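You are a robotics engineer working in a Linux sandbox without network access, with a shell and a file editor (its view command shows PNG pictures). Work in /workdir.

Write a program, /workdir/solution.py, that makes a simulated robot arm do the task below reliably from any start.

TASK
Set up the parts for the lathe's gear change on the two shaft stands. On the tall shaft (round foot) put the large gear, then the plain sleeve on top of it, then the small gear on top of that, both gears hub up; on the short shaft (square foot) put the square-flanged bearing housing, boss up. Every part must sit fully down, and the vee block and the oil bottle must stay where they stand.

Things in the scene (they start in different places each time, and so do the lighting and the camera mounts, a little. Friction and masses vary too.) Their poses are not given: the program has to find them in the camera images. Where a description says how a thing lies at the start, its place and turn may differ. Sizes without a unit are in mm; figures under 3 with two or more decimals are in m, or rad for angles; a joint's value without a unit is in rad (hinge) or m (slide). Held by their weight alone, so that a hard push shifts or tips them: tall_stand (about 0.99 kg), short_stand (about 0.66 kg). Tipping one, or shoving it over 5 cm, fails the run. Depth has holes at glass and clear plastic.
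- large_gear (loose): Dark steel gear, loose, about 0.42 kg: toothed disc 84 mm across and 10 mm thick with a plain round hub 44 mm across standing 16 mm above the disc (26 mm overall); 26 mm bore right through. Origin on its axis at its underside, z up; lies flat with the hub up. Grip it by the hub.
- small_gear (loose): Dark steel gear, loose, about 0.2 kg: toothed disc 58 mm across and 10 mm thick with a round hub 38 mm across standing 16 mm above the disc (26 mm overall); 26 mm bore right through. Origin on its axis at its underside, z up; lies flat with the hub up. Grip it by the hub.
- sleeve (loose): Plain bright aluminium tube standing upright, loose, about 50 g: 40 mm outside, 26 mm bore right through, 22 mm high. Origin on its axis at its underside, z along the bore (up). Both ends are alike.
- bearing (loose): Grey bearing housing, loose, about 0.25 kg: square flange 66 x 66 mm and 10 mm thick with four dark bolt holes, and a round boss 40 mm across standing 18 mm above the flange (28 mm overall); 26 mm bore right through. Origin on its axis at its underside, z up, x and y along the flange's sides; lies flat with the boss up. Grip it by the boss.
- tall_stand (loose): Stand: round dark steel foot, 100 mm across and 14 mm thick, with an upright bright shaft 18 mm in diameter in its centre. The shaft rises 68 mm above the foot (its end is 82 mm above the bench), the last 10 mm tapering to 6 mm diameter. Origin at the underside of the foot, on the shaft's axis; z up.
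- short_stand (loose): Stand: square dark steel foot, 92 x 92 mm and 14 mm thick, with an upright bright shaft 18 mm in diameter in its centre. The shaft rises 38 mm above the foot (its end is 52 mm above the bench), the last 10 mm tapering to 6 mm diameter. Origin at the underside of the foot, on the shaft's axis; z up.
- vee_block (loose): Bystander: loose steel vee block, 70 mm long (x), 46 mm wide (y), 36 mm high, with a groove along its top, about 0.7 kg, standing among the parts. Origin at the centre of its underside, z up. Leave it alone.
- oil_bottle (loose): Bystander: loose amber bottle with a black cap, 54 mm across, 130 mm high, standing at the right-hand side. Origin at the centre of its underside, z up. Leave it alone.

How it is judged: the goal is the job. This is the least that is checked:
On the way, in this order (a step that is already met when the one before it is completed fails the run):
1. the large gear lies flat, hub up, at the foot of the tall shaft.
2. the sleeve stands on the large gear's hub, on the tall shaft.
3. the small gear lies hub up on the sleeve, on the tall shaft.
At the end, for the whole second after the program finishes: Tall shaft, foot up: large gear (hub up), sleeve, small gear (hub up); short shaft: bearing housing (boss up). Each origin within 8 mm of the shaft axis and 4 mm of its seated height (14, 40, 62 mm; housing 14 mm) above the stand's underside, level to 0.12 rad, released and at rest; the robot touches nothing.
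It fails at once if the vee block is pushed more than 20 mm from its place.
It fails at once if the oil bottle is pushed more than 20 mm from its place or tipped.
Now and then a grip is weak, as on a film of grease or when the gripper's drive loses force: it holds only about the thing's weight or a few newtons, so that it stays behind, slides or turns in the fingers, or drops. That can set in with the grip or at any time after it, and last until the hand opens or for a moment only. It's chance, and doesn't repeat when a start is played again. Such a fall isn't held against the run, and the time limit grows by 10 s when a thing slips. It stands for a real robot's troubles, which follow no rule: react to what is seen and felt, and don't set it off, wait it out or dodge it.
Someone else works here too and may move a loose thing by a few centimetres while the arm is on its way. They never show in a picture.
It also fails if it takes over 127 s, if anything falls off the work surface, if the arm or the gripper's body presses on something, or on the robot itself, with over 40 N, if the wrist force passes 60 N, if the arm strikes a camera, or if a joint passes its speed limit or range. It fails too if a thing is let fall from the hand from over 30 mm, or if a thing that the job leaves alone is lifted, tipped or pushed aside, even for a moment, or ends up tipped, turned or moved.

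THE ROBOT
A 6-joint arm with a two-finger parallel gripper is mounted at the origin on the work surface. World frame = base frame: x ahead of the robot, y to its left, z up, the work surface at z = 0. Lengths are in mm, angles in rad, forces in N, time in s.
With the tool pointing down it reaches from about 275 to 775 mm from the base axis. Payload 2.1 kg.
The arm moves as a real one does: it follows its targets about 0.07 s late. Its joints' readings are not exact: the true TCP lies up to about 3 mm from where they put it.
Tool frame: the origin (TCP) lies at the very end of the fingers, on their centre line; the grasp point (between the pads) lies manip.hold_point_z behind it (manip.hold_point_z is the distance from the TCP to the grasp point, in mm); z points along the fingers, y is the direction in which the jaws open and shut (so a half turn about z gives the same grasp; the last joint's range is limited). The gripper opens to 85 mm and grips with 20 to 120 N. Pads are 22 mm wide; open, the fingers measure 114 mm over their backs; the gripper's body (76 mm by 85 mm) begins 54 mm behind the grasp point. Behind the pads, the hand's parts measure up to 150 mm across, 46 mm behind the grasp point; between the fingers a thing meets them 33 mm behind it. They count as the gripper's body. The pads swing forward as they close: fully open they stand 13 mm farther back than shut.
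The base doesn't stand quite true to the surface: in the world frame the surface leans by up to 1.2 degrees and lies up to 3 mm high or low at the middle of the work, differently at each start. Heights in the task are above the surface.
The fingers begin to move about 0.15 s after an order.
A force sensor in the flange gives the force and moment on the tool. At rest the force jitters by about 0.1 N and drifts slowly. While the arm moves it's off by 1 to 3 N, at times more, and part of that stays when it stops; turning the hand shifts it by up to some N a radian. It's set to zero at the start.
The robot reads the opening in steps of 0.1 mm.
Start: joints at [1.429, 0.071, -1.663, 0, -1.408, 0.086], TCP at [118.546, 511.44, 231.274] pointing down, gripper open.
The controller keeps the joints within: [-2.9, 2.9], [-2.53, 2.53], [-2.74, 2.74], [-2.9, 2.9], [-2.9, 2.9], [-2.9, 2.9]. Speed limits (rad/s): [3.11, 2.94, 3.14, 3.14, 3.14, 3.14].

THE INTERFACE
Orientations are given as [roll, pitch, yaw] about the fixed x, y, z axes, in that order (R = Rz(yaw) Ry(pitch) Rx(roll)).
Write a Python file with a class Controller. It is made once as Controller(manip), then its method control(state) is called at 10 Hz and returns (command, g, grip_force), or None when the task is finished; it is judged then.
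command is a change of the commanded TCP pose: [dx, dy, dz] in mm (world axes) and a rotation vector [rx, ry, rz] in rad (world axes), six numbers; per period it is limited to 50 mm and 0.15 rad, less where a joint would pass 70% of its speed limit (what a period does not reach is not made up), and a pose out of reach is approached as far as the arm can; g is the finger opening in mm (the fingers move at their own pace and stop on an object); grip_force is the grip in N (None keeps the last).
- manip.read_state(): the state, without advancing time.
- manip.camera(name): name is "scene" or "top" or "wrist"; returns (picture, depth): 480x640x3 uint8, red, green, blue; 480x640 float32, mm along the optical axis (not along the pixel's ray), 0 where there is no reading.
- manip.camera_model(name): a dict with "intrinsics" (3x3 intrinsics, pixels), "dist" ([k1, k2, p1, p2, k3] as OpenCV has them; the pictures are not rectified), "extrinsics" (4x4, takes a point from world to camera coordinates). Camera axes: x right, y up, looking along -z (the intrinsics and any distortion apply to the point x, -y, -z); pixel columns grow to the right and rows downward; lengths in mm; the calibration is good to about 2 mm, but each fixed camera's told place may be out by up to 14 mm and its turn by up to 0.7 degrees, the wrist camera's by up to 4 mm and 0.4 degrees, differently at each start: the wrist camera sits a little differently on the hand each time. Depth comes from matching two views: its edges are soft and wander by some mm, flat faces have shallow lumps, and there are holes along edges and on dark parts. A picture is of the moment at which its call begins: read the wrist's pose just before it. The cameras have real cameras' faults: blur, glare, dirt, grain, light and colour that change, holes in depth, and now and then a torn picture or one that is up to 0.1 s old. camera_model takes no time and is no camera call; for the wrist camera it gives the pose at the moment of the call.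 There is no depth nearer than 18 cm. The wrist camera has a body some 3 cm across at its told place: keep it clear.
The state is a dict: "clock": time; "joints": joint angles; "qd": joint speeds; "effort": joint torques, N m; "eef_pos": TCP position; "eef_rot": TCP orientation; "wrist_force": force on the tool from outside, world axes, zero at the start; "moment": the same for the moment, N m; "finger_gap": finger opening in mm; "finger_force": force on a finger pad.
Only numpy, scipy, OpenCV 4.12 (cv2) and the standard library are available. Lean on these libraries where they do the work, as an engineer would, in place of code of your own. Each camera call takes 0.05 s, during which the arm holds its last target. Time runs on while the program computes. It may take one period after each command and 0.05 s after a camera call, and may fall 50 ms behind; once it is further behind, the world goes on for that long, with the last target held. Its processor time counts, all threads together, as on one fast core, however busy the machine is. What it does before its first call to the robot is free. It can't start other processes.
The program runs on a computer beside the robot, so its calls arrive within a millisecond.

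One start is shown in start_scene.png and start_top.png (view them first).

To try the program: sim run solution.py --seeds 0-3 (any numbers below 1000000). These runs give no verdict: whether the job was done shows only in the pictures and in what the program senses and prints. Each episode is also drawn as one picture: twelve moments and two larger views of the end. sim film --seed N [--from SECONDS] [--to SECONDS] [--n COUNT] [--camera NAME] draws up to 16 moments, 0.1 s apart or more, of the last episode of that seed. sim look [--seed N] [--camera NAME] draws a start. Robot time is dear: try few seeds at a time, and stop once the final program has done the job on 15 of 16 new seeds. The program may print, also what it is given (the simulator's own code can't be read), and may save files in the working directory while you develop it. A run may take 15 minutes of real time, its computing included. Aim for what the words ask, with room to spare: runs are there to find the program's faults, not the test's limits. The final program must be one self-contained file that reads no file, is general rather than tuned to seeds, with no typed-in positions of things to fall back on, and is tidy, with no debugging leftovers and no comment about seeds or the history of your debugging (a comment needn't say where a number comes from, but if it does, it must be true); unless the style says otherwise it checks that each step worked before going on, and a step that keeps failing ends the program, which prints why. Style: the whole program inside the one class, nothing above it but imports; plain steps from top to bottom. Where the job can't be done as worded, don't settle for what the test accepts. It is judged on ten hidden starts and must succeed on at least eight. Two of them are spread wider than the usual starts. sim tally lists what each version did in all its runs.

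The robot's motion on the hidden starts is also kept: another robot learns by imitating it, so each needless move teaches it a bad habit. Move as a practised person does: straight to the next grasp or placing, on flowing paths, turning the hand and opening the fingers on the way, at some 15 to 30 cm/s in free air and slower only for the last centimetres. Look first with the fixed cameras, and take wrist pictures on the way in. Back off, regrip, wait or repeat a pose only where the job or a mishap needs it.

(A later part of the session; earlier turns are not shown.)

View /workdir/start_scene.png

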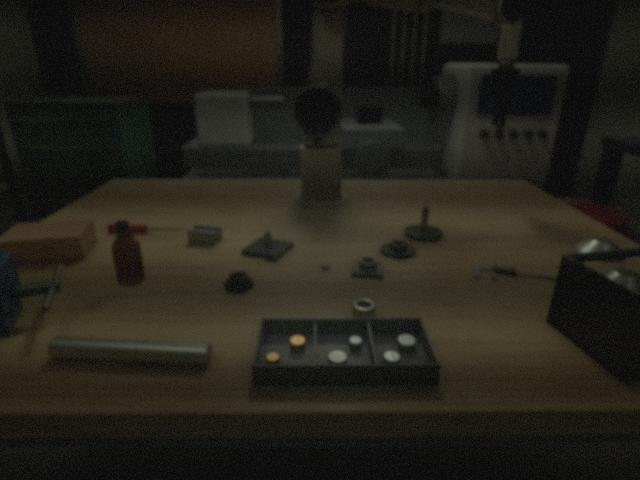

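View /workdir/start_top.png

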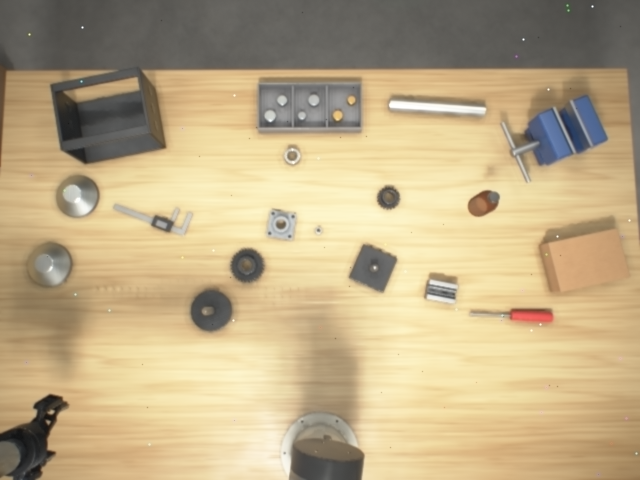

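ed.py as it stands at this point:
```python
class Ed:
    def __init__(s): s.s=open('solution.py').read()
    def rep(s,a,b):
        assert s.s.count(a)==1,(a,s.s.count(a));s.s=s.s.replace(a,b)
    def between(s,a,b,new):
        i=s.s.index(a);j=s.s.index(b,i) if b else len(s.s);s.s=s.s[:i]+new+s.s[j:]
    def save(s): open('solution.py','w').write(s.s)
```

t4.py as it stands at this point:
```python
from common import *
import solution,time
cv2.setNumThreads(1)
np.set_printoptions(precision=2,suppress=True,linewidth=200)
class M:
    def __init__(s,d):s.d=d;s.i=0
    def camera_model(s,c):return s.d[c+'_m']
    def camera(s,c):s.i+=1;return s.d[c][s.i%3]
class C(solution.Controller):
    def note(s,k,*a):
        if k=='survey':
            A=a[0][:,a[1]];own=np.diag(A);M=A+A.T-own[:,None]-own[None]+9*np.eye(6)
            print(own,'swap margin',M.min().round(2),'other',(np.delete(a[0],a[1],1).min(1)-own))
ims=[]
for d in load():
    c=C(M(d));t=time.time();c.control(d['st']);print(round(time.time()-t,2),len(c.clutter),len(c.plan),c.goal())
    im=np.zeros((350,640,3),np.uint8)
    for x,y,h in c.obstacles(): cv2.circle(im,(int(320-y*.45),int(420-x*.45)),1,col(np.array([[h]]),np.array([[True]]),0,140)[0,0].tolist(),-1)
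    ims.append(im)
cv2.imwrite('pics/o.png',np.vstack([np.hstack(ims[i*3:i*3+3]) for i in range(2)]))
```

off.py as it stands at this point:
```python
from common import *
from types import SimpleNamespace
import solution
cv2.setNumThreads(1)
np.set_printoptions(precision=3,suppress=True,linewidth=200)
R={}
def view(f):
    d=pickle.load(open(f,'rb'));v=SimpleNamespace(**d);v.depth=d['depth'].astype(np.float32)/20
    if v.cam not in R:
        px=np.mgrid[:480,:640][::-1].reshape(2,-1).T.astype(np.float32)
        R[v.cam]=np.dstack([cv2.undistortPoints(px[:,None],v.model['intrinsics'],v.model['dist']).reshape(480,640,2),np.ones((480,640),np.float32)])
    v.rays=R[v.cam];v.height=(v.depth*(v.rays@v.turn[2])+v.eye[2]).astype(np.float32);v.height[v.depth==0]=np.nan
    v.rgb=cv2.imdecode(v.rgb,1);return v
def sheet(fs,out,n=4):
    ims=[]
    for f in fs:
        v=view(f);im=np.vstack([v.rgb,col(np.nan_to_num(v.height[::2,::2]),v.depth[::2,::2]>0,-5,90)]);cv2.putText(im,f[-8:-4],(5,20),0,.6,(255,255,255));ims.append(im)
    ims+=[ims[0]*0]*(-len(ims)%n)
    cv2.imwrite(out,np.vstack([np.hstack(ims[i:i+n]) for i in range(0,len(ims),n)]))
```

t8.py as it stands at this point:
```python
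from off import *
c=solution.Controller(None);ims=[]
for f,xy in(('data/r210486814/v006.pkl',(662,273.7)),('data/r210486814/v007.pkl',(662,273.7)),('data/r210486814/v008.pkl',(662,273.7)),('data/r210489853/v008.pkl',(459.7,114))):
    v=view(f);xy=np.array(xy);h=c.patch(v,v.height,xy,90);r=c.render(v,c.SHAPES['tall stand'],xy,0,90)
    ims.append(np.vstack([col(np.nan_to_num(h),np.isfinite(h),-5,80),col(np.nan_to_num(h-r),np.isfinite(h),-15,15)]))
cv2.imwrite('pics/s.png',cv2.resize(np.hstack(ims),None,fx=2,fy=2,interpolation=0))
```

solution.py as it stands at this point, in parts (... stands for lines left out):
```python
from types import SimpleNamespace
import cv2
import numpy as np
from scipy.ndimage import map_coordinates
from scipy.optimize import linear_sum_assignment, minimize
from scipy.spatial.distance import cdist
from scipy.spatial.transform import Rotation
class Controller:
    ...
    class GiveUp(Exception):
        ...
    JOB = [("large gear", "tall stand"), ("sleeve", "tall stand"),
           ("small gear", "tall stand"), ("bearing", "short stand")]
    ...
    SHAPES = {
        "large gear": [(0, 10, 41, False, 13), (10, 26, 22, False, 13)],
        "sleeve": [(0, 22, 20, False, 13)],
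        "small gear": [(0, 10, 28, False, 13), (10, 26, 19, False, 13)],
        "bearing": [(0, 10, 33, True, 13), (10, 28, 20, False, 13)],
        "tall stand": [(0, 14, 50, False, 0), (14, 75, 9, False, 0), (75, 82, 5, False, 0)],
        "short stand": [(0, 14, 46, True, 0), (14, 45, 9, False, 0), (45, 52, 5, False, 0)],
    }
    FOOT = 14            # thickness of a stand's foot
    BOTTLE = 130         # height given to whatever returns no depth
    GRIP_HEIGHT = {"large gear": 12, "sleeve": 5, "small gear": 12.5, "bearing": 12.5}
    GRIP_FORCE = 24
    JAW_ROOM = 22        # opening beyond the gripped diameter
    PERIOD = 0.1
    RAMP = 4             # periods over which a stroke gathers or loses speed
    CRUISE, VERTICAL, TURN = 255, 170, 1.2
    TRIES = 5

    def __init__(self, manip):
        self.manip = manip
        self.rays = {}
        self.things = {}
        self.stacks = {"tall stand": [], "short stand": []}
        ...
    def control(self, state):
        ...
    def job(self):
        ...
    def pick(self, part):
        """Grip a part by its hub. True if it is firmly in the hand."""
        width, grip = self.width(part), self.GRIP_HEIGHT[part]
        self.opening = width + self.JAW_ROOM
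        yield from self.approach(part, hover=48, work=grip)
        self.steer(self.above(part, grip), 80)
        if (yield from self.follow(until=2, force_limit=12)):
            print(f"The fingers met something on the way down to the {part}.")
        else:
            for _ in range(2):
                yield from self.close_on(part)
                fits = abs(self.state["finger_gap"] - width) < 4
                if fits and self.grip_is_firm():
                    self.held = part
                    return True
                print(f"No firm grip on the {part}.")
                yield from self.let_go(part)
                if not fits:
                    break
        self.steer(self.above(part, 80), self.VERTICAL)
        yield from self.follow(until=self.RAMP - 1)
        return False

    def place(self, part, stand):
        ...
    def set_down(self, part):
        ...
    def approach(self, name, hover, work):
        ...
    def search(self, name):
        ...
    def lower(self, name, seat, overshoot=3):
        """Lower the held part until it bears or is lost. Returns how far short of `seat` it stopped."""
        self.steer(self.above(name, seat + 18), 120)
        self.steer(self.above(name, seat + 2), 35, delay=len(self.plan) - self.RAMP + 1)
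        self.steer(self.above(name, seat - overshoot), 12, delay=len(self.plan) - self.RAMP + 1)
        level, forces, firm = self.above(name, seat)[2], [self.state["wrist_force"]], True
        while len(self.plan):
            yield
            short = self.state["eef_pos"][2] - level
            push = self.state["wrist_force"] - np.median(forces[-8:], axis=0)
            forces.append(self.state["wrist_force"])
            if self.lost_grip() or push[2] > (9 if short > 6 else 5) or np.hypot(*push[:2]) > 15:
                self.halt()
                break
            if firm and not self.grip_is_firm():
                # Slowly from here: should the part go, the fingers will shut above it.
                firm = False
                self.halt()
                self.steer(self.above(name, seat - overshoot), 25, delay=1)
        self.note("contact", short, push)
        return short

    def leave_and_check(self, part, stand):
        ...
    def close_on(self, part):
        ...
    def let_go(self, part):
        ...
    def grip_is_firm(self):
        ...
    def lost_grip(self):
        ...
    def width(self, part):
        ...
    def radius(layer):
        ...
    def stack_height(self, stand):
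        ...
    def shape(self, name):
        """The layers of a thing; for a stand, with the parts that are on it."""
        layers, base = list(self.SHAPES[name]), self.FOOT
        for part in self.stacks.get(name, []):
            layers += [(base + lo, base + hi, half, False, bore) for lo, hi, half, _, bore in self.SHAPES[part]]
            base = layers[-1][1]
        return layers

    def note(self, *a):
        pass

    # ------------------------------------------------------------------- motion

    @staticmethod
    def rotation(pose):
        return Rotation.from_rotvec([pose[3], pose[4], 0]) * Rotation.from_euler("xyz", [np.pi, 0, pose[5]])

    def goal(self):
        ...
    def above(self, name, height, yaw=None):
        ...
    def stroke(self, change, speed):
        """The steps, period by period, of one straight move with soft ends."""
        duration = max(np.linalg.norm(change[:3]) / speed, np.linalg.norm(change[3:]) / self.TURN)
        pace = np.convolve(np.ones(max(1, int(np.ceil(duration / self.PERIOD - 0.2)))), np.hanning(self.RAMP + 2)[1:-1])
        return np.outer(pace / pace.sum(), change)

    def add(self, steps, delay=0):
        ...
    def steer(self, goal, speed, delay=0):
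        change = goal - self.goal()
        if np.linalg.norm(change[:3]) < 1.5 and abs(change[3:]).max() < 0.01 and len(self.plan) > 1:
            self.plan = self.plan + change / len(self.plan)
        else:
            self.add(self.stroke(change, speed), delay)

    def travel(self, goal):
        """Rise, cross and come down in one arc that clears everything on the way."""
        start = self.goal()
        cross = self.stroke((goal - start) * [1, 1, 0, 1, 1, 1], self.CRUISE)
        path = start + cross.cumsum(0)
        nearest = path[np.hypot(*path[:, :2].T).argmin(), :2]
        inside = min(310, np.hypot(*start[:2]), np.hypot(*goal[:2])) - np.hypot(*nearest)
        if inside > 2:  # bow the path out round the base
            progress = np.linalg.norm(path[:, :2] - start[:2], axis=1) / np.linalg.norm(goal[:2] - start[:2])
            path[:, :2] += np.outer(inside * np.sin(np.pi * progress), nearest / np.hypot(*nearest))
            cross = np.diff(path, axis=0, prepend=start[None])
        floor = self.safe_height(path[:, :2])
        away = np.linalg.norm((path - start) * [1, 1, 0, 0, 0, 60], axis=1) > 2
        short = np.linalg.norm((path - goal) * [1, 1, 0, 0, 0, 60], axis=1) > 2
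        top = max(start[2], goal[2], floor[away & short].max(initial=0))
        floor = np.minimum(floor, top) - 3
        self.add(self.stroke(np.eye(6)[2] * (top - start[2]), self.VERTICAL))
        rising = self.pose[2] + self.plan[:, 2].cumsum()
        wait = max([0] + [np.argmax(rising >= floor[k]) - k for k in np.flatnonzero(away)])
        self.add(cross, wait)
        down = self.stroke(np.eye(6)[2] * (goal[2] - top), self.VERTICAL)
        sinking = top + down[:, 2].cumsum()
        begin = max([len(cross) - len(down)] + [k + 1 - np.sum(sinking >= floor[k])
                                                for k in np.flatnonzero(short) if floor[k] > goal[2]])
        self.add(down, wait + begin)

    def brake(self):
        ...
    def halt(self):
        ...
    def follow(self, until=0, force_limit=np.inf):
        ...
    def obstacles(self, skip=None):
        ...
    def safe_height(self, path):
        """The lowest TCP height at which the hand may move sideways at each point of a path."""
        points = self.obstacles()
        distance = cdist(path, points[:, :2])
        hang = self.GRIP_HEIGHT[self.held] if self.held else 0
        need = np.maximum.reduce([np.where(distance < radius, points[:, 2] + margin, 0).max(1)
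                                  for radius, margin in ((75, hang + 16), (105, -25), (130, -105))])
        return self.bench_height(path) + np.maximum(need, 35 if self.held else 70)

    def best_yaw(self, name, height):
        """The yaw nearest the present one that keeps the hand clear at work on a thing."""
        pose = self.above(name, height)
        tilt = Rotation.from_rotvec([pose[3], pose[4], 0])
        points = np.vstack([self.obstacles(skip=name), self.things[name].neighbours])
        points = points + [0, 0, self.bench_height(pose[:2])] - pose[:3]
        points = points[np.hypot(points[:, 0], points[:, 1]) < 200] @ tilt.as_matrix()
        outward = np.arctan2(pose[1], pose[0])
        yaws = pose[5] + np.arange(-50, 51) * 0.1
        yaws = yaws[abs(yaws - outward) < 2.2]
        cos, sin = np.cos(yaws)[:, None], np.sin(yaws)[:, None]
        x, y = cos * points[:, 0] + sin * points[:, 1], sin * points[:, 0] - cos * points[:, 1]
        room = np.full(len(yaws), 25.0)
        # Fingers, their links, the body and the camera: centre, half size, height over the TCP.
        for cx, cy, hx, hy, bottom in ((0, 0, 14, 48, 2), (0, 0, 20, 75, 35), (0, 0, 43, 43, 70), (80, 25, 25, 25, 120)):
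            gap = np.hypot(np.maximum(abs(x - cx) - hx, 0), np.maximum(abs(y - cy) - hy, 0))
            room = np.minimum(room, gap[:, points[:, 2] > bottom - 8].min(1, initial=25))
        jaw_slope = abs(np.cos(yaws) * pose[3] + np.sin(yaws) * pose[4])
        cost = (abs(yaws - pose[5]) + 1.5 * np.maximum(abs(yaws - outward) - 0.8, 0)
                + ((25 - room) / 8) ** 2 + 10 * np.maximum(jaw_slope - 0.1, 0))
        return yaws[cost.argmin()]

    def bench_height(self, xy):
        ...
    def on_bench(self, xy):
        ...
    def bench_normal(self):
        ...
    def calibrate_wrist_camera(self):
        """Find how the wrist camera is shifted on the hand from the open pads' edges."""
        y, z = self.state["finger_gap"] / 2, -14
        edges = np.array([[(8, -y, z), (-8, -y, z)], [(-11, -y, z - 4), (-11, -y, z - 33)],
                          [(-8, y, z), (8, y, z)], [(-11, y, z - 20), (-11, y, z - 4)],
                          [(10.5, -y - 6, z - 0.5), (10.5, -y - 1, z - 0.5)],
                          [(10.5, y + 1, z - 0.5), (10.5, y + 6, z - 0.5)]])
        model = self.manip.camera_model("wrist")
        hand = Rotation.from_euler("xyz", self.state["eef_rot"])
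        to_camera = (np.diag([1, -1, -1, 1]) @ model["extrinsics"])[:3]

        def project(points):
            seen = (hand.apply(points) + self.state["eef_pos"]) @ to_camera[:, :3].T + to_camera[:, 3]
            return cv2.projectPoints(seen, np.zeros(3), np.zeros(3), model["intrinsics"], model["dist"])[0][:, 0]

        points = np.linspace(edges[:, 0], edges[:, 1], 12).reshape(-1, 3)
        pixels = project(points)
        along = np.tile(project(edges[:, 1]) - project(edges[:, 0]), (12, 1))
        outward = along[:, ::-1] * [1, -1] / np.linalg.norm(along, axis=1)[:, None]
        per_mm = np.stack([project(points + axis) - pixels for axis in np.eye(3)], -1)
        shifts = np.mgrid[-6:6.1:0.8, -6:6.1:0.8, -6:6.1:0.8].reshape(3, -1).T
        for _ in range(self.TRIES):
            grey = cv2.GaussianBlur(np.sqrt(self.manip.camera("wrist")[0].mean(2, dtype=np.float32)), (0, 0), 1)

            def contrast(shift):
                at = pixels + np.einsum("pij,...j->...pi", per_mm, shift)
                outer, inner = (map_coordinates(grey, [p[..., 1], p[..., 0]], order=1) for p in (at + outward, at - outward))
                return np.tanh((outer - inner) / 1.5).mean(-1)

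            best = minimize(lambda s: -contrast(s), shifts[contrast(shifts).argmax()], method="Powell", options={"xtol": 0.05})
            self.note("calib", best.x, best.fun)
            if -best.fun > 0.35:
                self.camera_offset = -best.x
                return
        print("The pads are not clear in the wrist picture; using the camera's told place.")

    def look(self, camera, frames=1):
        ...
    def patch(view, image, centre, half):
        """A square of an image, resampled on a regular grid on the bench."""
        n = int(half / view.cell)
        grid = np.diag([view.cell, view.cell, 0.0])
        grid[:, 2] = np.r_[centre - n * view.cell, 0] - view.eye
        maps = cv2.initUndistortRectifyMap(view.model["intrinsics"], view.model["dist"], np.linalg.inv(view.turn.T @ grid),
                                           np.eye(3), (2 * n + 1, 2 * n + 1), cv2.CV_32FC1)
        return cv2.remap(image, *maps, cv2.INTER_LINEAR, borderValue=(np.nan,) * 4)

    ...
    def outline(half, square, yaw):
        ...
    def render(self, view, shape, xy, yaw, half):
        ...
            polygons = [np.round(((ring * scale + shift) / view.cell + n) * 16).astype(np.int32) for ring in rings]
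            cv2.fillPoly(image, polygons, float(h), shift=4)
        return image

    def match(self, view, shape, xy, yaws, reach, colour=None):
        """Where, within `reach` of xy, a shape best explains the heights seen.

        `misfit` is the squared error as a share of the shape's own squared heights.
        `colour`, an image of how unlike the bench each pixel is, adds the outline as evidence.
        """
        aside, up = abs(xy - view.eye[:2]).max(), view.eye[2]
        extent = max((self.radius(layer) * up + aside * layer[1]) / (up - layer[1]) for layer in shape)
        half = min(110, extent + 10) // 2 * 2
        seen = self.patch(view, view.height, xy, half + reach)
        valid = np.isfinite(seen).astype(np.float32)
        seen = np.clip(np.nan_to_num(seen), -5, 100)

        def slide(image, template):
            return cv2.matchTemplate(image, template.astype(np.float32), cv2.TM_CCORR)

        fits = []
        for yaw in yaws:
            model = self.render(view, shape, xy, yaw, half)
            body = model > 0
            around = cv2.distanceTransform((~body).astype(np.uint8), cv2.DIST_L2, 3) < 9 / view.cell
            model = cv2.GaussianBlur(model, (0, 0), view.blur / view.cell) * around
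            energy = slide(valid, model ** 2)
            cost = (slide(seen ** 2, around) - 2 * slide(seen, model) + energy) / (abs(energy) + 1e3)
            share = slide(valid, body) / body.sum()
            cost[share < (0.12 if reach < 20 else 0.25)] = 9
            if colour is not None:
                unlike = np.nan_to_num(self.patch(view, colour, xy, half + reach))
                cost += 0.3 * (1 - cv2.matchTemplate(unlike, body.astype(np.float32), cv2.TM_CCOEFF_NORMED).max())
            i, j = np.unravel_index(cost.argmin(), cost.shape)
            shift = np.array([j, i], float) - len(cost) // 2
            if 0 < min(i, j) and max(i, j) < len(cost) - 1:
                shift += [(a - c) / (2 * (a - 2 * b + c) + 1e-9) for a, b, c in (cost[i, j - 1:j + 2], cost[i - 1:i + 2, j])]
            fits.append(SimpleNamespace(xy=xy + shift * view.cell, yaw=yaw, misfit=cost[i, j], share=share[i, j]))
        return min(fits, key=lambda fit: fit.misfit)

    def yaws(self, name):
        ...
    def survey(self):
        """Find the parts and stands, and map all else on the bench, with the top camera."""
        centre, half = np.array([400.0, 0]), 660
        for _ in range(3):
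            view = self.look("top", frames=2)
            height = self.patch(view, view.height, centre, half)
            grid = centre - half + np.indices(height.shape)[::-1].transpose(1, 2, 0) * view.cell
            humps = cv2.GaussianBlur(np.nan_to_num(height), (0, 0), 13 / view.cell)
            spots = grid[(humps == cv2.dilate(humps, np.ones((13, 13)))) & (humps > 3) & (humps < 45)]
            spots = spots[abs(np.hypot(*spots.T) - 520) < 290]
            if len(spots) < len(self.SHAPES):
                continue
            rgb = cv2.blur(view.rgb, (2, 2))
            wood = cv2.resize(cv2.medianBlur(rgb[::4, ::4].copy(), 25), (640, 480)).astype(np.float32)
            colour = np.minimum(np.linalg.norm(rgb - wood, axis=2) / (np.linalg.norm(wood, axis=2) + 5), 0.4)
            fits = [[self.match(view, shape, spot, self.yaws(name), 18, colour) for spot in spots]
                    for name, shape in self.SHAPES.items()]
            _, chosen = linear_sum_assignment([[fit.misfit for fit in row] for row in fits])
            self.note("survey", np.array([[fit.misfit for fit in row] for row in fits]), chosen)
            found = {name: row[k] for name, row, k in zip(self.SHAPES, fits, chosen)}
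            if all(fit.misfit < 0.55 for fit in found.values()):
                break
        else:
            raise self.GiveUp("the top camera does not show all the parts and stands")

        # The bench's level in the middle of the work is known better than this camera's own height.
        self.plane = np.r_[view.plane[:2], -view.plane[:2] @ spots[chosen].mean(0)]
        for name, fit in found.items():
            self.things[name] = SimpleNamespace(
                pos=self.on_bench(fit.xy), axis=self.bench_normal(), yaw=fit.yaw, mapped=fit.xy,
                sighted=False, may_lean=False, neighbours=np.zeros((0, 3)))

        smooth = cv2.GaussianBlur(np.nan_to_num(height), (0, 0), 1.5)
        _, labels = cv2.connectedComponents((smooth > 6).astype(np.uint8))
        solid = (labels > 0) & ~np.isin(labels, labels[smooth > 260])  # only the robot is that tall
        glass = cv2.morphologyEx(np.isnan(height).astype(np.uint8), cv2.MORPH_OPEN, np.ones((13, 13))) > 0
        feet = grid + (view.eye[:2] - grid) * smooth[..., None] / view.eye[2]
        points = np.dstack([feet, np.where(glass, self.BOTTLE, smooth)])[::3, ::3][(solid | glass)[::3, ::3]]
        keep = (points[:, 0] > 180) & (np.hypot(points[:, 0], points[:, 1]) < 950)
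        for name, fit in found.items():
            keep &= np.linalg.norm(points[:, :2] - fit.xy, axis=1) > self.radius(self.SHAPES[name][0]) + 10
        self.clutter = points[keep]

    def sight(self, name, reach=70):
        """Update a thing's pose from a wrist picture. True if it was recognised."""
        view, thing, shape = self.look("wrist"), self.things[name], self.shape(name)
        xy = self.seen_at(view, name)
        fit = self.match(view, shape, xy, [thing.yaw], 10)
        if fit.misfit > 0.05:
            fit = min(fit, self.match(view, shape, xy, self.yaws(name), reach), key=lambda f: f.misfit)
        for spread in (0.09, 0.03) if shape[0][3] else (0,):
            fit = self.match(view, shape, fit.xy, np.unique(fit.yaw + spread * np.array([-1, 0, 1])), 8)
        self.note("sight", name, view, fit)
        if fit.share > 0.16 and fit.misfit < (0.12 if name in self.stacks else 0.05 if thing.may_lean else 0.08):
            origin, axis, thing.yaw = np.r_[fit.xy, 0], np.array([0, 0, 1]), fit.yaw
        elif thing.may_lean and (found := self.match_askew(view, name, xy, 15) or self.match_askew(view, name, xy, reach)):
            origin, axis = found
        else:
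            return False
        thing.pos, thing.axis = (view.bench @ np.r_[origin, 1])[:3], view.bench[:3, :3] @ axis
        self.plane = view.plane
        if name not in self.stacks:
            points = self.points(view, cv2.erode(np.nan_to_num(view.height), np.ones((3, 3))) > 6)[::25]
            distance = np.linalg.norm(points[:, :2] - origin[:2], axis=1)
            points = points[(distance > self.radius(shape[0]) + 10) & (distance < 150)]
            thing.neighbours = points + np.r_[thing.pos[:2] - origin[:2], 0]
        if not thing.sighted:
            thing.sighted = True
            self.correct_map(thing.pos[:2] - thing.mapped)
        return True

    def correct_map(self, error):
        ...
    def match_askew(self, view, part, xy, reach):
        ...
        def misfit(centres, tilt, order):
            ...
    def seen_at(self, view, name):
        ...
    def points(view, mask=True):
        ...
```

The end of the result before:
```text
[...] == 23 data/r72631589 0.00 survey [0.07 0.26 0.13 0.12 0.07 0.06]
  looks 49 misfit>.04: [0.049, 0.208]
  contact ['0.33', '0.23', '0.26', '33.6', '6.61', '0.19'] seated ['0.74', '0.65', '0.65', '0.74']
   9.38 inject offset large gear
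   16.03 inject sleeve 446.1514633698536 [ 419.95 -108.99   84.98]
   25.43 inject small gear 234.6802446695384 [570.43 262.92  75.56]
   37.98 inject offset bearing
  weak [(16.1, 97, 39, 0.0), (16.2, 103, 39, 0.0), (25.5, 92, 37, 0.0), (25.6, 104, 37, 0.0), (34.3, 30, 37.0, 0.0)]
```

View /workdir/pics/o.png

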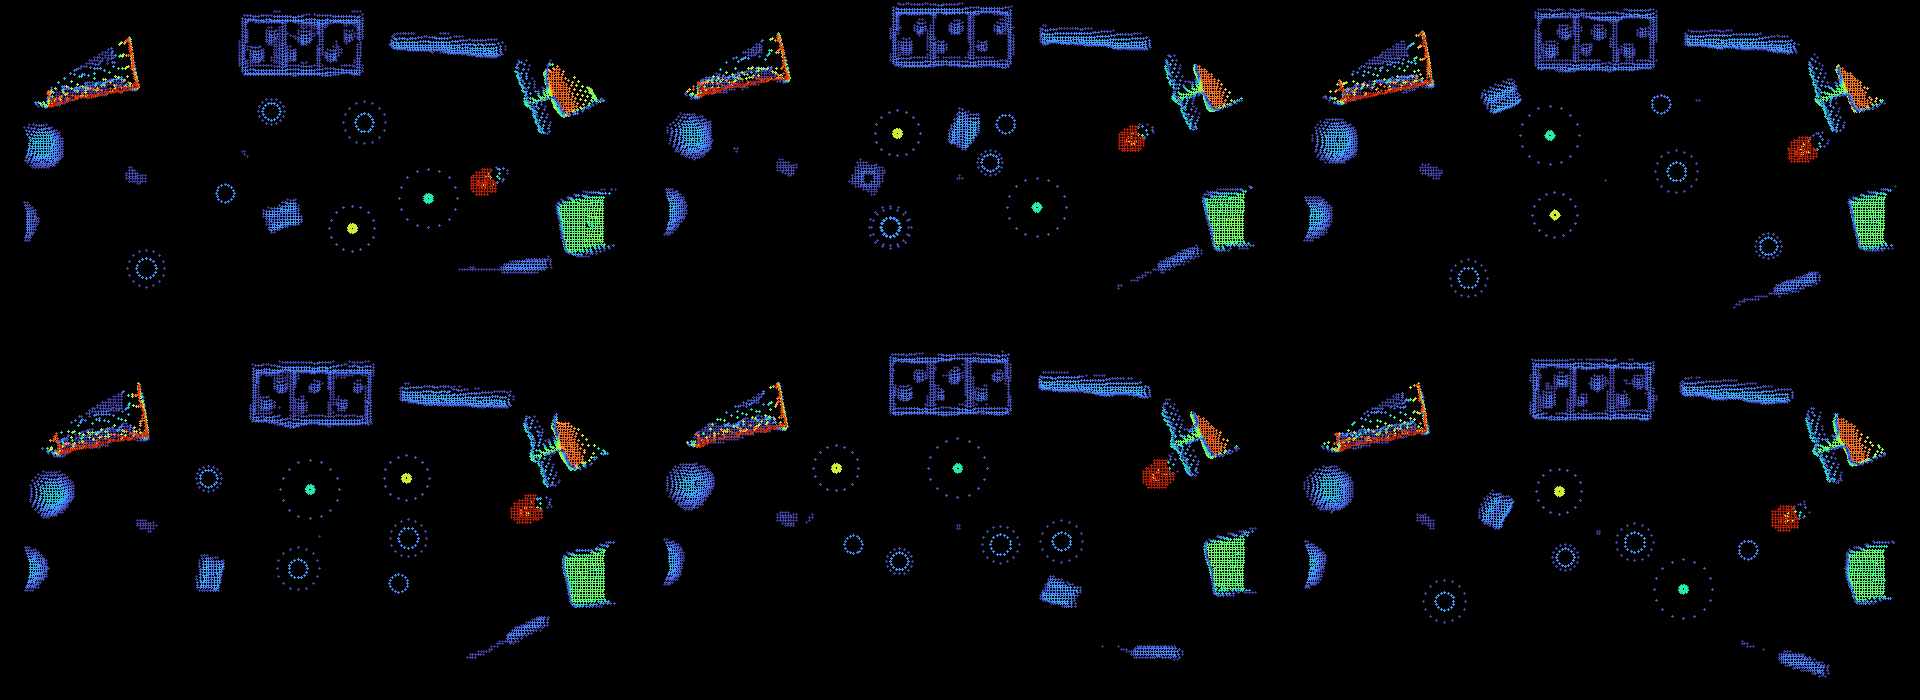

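```bash
cd /workdir; python3 - <<'E'
from ed import *
e=Ed()
e.rep("""            spots = spots[abs(np.hypot(*spots.T) - 520) < 290]
""","""            spots = spots[abs(np.hypot(*spots.T) - 520) < 290]
            spots = spots[~np.tril(cdist(spots, spots) < 42, -1).any(1)]  # one spot to a thing
""")
e.rep("self.yaws(name), 18, colour)","self.yaws(name), 22, colour)")
e.between("        self.steer(self.above(name, seat + 18), 120)","        while len(self.plan):\n            yield\n            short","""
        def plan_descent(speed):
            for height, pace in ((seat + 18, speed), (seat + 2, 35), (seat - overshoot, 12)):
                if self.above(name, height)[2] < self.goal()[2]:
                    self.steer(self.above(name, height), pace, delay=len(self.plan) - self.RAMP + 1)

        # A weak grip calls for care: should the part go, the fingers will shut above it.
        firm = self.grip_is_firm()
        plan_descent(120 if firm else 50)
        level, forces = self.above(name, seat)[2], [self.state["wrist_force"]]
""")
e.rep("""                # Slowly from here: should the part go, the fingers will shut above it.
                firm = False
                self.halt()
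                self.steer(self.above(name, seat - overshoot), 25, delay=1)
""","""                firm = False
                self.halt()
                plan_descent(50)
""")
e.save()
E
python3 t4.py | grep swap; sed -n '14,28p' data/r72607235/ev.txt
cat > t10.py <<'E'
from off import *
c=solution.Controller(None);ims=[]
for k in (11,14,15,16):
    v=view(f'data/r72607235/v{k:03}.pkl');c.things=v.things;xy=c.seen_at(v,'sleeve');s=c.SHAPES['sleeve']
    f=c.match(v,s,xy,[0],10);f=c.match(v,s,f.xy,[0],8);xy=f.xy;print(f.misfit,v.eye)
    h=c.patch(v,v.height,xy,45);r=c.render(v,s,xy,0,45)
    ims.append(np.vstack([col(np.nan_to_num(h),np.isfinite(h),-5,40),col(np.nan_to_num(h-r),np.isfinite(h),-15,15)]))
cv2.imwrite('pics/s.png',cv2.resize(np.hstack(ims),None,fx=3,fy=3,interpolation=0))
E
python3 t10.py
```

View /workdir/pics/s.png

```text
[0.09 0.24 0.11 0.1  0.05 0.07] swap margin 0.19 other [0.41 0.22 0.42 0.4  0.3  0.45]
[0.11 0.23 0.14 0.16 0.06 0.07] swap margin 0.09 other [0.49 0.17 0.38 0.45 0.53 0.58]
[0.1  0.19 0.13 0.11 0.07 0.09] swap margin 0.2 other [0.48 0.27 0.45 0.47 0.27 0.42]
[0.08 0.21 0.16 0.14 0.05 0.05] swap margin 0.15 other [0.56 0.32 0.48 0.5  0.38 0.57]
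[0.1  0.21 0.13 0.1  0.06 0.11] swap margin 0.06 other [0.59 0.23 0.41 0.53 0.3  0.46]
[0.1  0.2  0.14 0.12 0.07 0.08] swap margin 0.15 other [0.45 0.4  0.52 0.42 0.33 0.48]
[0.1  0.18 0.17 0.16 0.06 0.08] swap margin 0.09 other [0.38 0.21 0.28 0.31 0.3  0.48]
[0.08 0.22 0.13 0.1  0.06 0.07] swap margin 0.13 other [0.57 0.29 0.42 0.56 0.33 0.47]
[0.12 0.21 0.18 0.12 0.07 0.07] swap margin 0.16 other [0.44 0.3  0.41 0.45 0.29 0.46]
[0.1  0.21 0.11 0.15 0.05 0.07] swap margin 0.16 other [0.58 0.26 0.46 0.52 0.49 0.54]
[0.11 0.21 0.16 0.12 0.07 0.06] swap margin 0.15 other [0.45 0.36 0.48 0.41 0.28 0.47]
[0.07 0.3  0.1  0.18 0.04 0.07] swap margin 0.11 other [0.61 0.33 0.56 0.52 0.37 0.57]
11.42 sight 11 sleeve tcp [389.64 240.47  93.02] -> [363.86 259.82  -2.6 ] yaw 0.00 mis 0.011 share 0.97
11.57 sight 12 sleeve tcp [374.03 254.34  82.79] -> [364.01 259.79  -2.55] yaw 0.00 mis 0.014 share 0.99
13.42 inject sleeve 364.3213214662583 [399.29 229.18  82.96]
13.82 sight 13 sleeve tcp [472.87 160.43 101.77] -> [464.07 187.26  -3.16] yaw 0.00 mis 0.284 share 0.98
13.82 askew 13 sleeve [462.93 184.97   6.59] [0.19 0.22 0.96] 0.11542881595596088 56
13.97 sight 14 sleeve tcp [480.69 152.05 100.92] -> [461.3  186.14  -3.17] yaw 0.00 mis 0.080 share 0.98
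13.97 askew 14 sleeve [460.46 185.89   0.78] [ 0.01 -0.    1.  ] 0.08218873565088929 54
14.22 sight 15 sleeve tcp [479.47 163.66 100.68] -> [461.1  186.59  -3.36] yaw 0.00 mis 0.088 share 0.98
14.22 askew 15 sleeve [461.29 186.15   0.64] [0.01 0.01 1.  ] 0.09826697211263309 53
14.47 sight 16 sleeve tcp [468.88 184.76  81.86] -> [461.25 186.89  -3.31] yaw 0.00 mis 0.087 share 0.97
14.47 askew 16 sleeve [461.01 186.44   0.7 ] [0.01 0.01 1.  ] 0.0924254540909066 49
17.12 sight 17 tall stand tcp [596.42  51.18 101.22] -> [662.97 -16.97  -4.18] yaw 0.00 mis 0.022 share 0.91
17.37 sight 18 tall stand tcp [629.68  18.78 102.1 ] -> [662.66 -17.78  -4.27] yaw 0.00 mis 0.021 share 0.94
17.52 sight 19 tall stand tcp [644.18   1.81  99.25] -> [662.6  -18.1   -4.35] yaw 0.00 mis 0.016 share 0.85
17.67 sight 20 tall stand tcp [656.    -9.98  98.98] -> [662.81 -18.8   -4.42] yaw 0.00 mis 0.018 share 0.75
0.010994332 [474.928 245.096 239.985]
0.08025139 [566.482 157.552 247.955]
0.0882553 [569.905 180.729 244.009]
0.08761699 [559.273 212.335 223.669]
```

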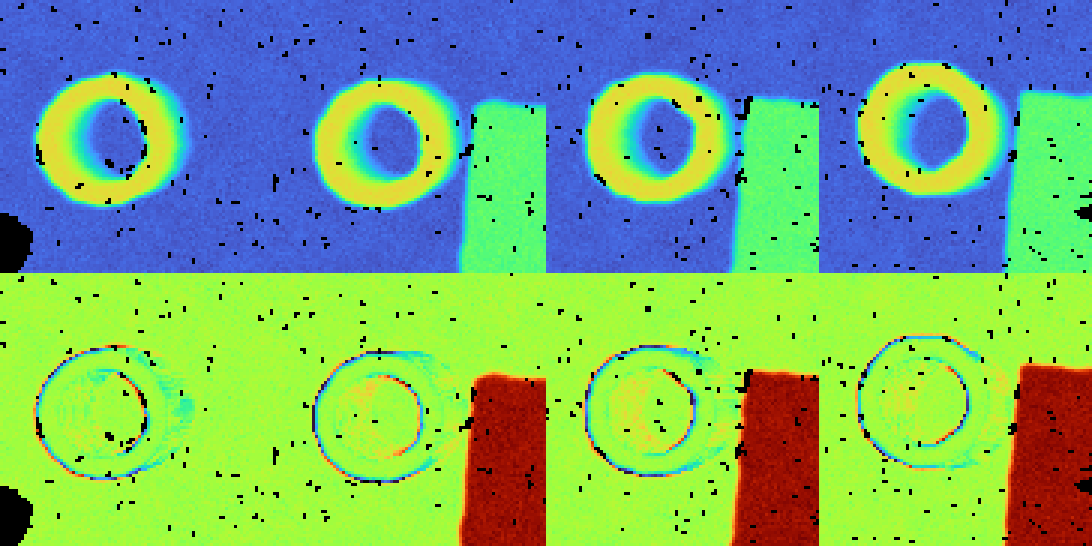

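```bash
cd /workdir; cp solution.py solution_hooks.py; python3 - <<'E'
from ed import *
import re
e=Ed()
e.rep("""            spots = grid[(humps == cv2.dilate(humps, np.ones((13, 13)))) & (humps > 3) & (humps < 45)]
""","""            peaks = (humps == cv2.dilate(humps, np.ones((13, 13)))) & (humps > 3) & (humps < 45)
            spots = grid[peaks][np.argsort(-humps[peaks])]
""")
e.save();open('solution_hooks.py','w').write(e.s)
e.rep("    def note(self, *a):\n        pass\n\n","")
e.s=re.sub(r"^ *self\.note\(.*\n","",e.s,flags=re.M)
e.rep("""            found = {name""","""            found = {name""")
e.rep("""        width, grip = self.width(part), self.GRIP_HEIGHT[part]
""","""        width, grip = self.width(part), self.GRIP_HEIGHT[part]
""")
e.rep("""    GRIP_HEIGHT = {""","""    # Height of the TCP over a part's underside: the fingertips stay just clear of its disc.
    GRIP_HEIGHT = {""")
e.rep("    CRUISE, VERTICAL, TURN = 255, 170, 1.2\n","    CRUISE, VERTICAL, TURN = 255, 170, 1.2   # speeds in free air, mm/s and rad/s\n")
e.rep("""            self.things[name] = SimpleNamespace(
""","""            self.things[name] = SimpleNamespace(
""")
e.rep("""        y, z = self.state["finger_gap"] / 2, -14
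""","""        y, z = self.state["finger_gap"] / 2, -14  # the pads' faces and ends in the tool frame
""")
e.rep("""                outer, inner = (map_coordinates(grey, [p[..., 1], p[..., 0]], order=1) for p in (at + outward, at - outward))
""","""                outer, inner = (map_coordinates(grey, [p[..., 1], p[..., 0]], order=1)
                                for p in (at + outward, at - outward))
""")
e.rep("""            best = minimize(lambda s: -contrast(s), shifts[contrast(shifts).argmax()], method="Powell", options={"xtol": 0.05})
""","""            start = shifts[contrast(shifts).argmax()]
            best = minimize(lambda shift: -contrast(shift), start, method="Powell", options={"xtol": 0.05})
""")
e.rep("""            grey = cv2.GaussianBlur(np.sqrt(self.manip.camera("wrist")[0].mean(2, dtype=np.float32)), (0, 0), 1)
""","""            picture, _ = self.manip.camera("wrist")
            grey = cv2.GaussianBlur(np.sqrt(picture.mean(2, dtype=np.float32)), (0, 0), 1)
""")
e.rep("""        pace = np.convolve(np.ones(max(1, int(np.ceil(duration / self.PERIOD - 0.2)))), np.hanning(self.RAMP + 2)[1:-1])
""","""        periods = max(1, int(np.ceil(duration / self.PERIOD - 0.2)))
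        pace = np.convolve(np.ones(periods), np.hanning(self.RAMP + 2)[1:-1])
""")
e.rep("""        change = goal - self.goal()
        if np""","""        \"\"\"Make the plan end at `goal`; a small correction is spread over what is left of it.\"\"\"
        change = goal - self.goal()
        if np""")
e.rep("""        maps = cv2.initUndistortRectifyMap(view.model["intrinsics"], view.model["dist"], np.linalg.inv(view.turn.T @ grid),
                                           np.eye(3), (2 * n + 1, 2 * n + 1), cv2.CV_32FC1)
""","""        maps = cv2.initUndistortRectifyMap(view.model["intrinsics"], view.model["dist"],
                                           np.linalg.inv(view.turn.T @ grid), np.eye(3),
                                           (2 * n + 1, 2 * n + 1), cv2.CV_32FC1)
""")
e.rep("""                shift += [(a - c) / (2 * (a - 2 * b + c) + 1e-9) for a, b, c in (cost[i, j - 1:j + 2], cost[i - 1:i + 2, j])]
""","""                shift += [(a - c) / (2 * (a - 2 * b + c) + 1e-9)  # between cells, by a parabola
                          for a, b, c in (cost[i, j - 1:j + 2], cost[i - 1:i + 2, j])]
""")
e.rep("""        if fit.share > 0.16 and fit.misfit < (0.12 if name in self.stacks else 0.05 if thing.may_lean else 0.08):
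""","""        allowed = 0.12 if name in self.stacks else 0.05 if thing.may_lean else 0.08
        if fit.share > 0.16 and fit.misfit < allowed:
""")
e.rep("""        elif thing.may_lean and (found := self.match_askew(view, name, xy, 15) or self.match_askew(view, name, xy, reach)):
""","""        elif thing.may_lean and (found := self.match_askew(view, name, xy, 15)
                                 or self.match_askew(view, name, xy, reach)):
""")
e.rep("""        for cx, cy, hx, hy, bottom in ((0, 0, 14, 48, 2), (0, 0, 20, 75, 35), (0, 0, 43, 43, 70), (80, 25, 25, 25, 120)):
""","""        for cx, cy, hx, hy, bottom in self.HAND:
""")
e.rep("        # Fingers, their links, the body and the camera: centre, half size, height over the TCP.\n","")
e.rep("    PERIOD = 0.1\n","""    # Boxes round the fingers, their links, the body and the camera: centre, half size, height over the TCP.
    HAND = [(0, 0, 14, 48, 2), (0, 0, 20, 75, 35), (0, 0, 43, 43, 70), (80, 25, 25, 25, 120)]
    PERIOD = 0.1
""")
e.rep("""        need = np.maximum.reduce(""","""        # Fingers and load, the wider links, and the camera each clear what lies within their reach.
        need = np.maximum.reduce(""")
e.rep("""        `misfit` is the squared error as a share of the shape's own squared heights.
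""","""        `misfit` is the squared error relative to the shape's own squared heights, and `share`
        is how much of the shape is in view.
""")
e.rep("""        self.add(self.stroke(np.eye(6)[2] * (top - start[2]), self.VERTICAL))
""","""
        # Each stroke begins as early as the clearance allows.
        self.add(self.stroke(np.eye(6)[2] * (top - start[2]), self.VERTICAL))
""")
e.save()
E
awk 'length>120{print FILENAME": "FNR}' solution.py; grep -n "note\|seed" solution.py; python3 -m pyflakes solution.py 2>/dev/null; sed -n 325,425p solution.py; sim run solution.py --seeds 1000-1007 | tee final.txt | grep -v drawn
```

```text
        self.plan[delay:end] += steps

    def steer(self, goal, speed, delay=0):
        """Make the plan end at `goal`; a small correction is spread over what is left of it."""
        change = goal - self.goal()
        if np.linalg.norm(change[:3]) < 1.5 and abs(change[3:]).max() < 0.01 and len(self.plan) > 1:
            self.plan = self.plan + change / len(self.plan)
        else:
            self.add(self.stroke(change, speed), delay)

    def travel(self, goal):
        """Rise, cross and come down in one arc that clears everything on the way."""
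        start = self.goal()
        cross = self.stroke((goal - start) * [1, 1, 0, 1, 1, 1], self.CRUISE)
        path = start + cross.cumsum(0)
        nearest = path[np.hypot(*path[:, :2].T).argmin(), :2]
        inside = min(310, np.hypot(*start[:2]), np.hypot(*goal[:2])) - np.hypot(*nearest)
        if inside > 2:  # bow the path out round the base
            progress = np.linalg.norm(path[:, :2] - start[:2], axis=1) / np.linalg.norm(goal[:2] - start[:2])
            path[:, :2] += np.outer(inside * np.sin(np.pi * progress), nearest / np.hypot(*nearest))
            cross = np.diff(path, axis=0, prepend=start[None])
        floor = self.safe_height(path[:, :2])
        away = np.linalg.norm((path - start) * [1, 1, 0, 0, 0, 60], axis=1) > 2
        short = np.linalg.norm((path - goal) * [1, 1, 0, 0, 0, 60], axis=1) > 2
        top = max(start[2], goal[2], floor[away & short].max(initial=0))
        floor = np.minimum(floor, top) - 3

        # Each stroke begins as early as the clearance allows.
        self.add(self.stroke(np.eye(6)[2] * (top - start[2]), self.VERTICAL))
        rising = self.pose[2] + self.plan[:, 2].cumsum()
        wait = max([0] + [np.argmax(rising >= floor[k]) - k for k in np.flatnonzero(away)])
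        self.add(cross, wait)
        down = self.stroke(np.eye(6)[2] * (goal[2] - top), self.VERTICAL)
        sinking = top + down[:, 2].cumsum()
        begin = max([len(cross) - len(down)] + [k + 1 - np.sum(sinking >= floor[k])
                                                for k in np.flatnonzero(short) if floor[k] > goal[2]])
        self.add(down, wait + begin)

    def brake(self):
        self.plan = np.outer([0.6, 0.25], self.plan[:1].sum(0))

    def halt(self):
        """Stop where the arm really is, which is a little behind its target."""
        self.plan = np.r_[self.state["eef_pos"] - self.pose[:3], 0, 0, 0][None]

    def follow(self, until=0, force_limit=np.inf):
        """Carry out the plan until only `until` periods are left. True if a push stopped the hand."""
        rest = self.state["wrist_force"]
        while len(self.plan) > until:
            yield
            if np.linalg.norm(self.state["wrist_force"] - rest) > force_limit:
                self.halt()
                return True
        return False

    # ---------------------------------------------------------------- clearance

    def obstacles(self, skip=None):
        """Points (x, y, height) on everything that stands on the bench."""
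        points = [self.clutter]
        stacked = sum(self.stacks.values(), [])
        for name, thing in self.things.items():
            if name not in stacked and name not in (skip, self.held):
                for layer in self.shape(name):
                    rim = self.outline(self.radius(layer), False, 0)[::3] + thing.pos[:2]
                    points.append(np.c_[rim, np.full(len(rim), layer[1])])
        return np.vstack(points)

    def safe_height(self, path):
        """The lowest TCP height at which the hand may move sideways at each point of a path."""
        points = self.obstacles()
        distance = cdist(path, points[:, :2])
        hang = self.GRIP_HEIGHT[self.held] if self.held else 0
        # Fingers and load, the wider links, and the camera each clear what lies within their reach.
        need = np.maximum.reduce([np.where(distance < radius, points[:, 2] + margin, 0).max(1)
                                  for radius, margin in ((75, hang + 16), (105, -25), (130, -105))])
        return self.bench_height(path) + np.maximum(need, 35 if self.held else 70)

    def best_yaw(self, name, height):
        """The yaw nearest the present one that keeps the hand clear at work on a thing."""
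        pose = self.above(name, height)
        tilt = Rotation.from_rotvec([pose[3], pose[4], 0])
        points = np.vstack([self.obstacles(skip=name), self.things[name].neighbours])
        points = points + [0, 0, self.bench_height(pose[:2])] - pose[:3]
        points = points[np.hypot(points[:, 0], points[:, 1]) < 200] @ tilt.as_matrix()
        outward = np.arctan2(pose[1], pose[0])
        yaws = pose[5] + np.arange(-50, 51) * 0.1
        yaws = yaws[abs(yaws - outward) < 2.2]
        cos, sin = np.cos(yaws)[:, None], np.sin(yaws)[:, None]
        x, y = cos * points[:, 0] + sin * points[:, 1], sin * points[:, 0] - cos * points[:, 1]
        room = np.full(len(yaws), 25.0)
        for cx, cy, hx, hy, bottom in self.HAND:
            gap = np.hypot(np.maximum(abs(x - cx) - hx, 0), np.maximum(abs(y - cy) - hy, 0))
            room = np.minimum(room, gap[:, points[:, 2] > bottom - 8].min(1, initial=25))
        jaw_slope = abs(np.cos(yaws) * pose[3] + np.sin(yaws) * pose[4])
        cost = (abs(yaws - pose[5]) + 1.5 * np.maximum(abs(yaws - outward) - 0.8, 0)
                + ((25 - room) / 8) ** 2 + 10 * np.maximum(jaw_slope - 0.1, 0))
        return yaws[cost.argmin()]

    def bench_height(self, xy):
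        return xy @ self.plane[:2] + self.plane[2]
seed 1000: ran (35.18 s, 0.88 s of it while the program computed)
  peaks (forces smoothed over 0.04 s; joint_speed as a share of its limit): {'wrist_N': 19.88, 'joint_speed': 0.2}; upsets: ['large_gear was moved 30 mm at 2.5 s']
  printed:
    The bearing slipped from the fingers.
    All four parts are seated.
seed 1001: ran (32.89 s, 0.74 s of it while the program computed)
  peaks (forces smoothed over 0.04 s; joint_speed as a share of its limit): {'wrist_N': 19.4, 'joint_speed': 0.27}; upsets: ['large_gear was moved 31 mm at 3.7 s']
  printed:
    All four parts are seated.
seed 1002: ran (33.68 s, 0.63 s of it while the program computed)
  peaks (forces smoothed over 0.04 s; joint_speed as a share of its limit): {'wrist_N': 19.43, 'joint_speed': 0.26}
  printed:
    All four parts are seated.
seed 1003: ran (34.1 s, 0.8 s of it while the program computed)
  peaks (forces smoothed over 0.04 s; joint_speed as a share of its limit): {'wrist_N': 11.02, 'joint_speed': 0.28}; upsets: ['large_gear was moved 34 mm at 3.9 s']
  printed:
    All four parts are seated.
seed 1004: ran (30.62 s, 0.88 s of it while the program computed)
  peaks (forces smoothed over 0.04 s; joint_speed as a share of its limit): {'wrist_N': 18.16, 'joint_speed': 0.29}; upsets: ['large_gear was moved 32 mm at 4.0 s']
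  printed:
    All four parts are seated.
seed 1005: ran (30.87 s, 0.72 s of it while the program computed)
  peaks (forces smoothed over 0.04 s; joint_speed as a share of its limit): {'wrist_N': 13.57, 'joint_speed': 0.27}
  printed:
    The sleeve slipped from the fingers.
    All four parts are seated.
seed 1006: ran (28.31 s, 0.76 s of it while the program computed)
  peaks (forces smoothed over 0.04 s; joint_speed as a share of its limit): {'wrist_N': 17.41, 'joint_speed': 0.28}; upsets: ['large_gear was moved 27 mm at 3.6 s']
  printed:
    All four parts are seated.
seed 1007: ran (32.19 s, 0.69 s of it while the program computed)
  peaks (forces smoothed over 0.04 s; joint_speed as a share of its limit): {'wrist_N': 15.8, 'joint_speed': 0.27}; upsets: ['large_gear was moved 19 mm at 3.4 s']
  printed:
    All four parts are seated.
8 run
```

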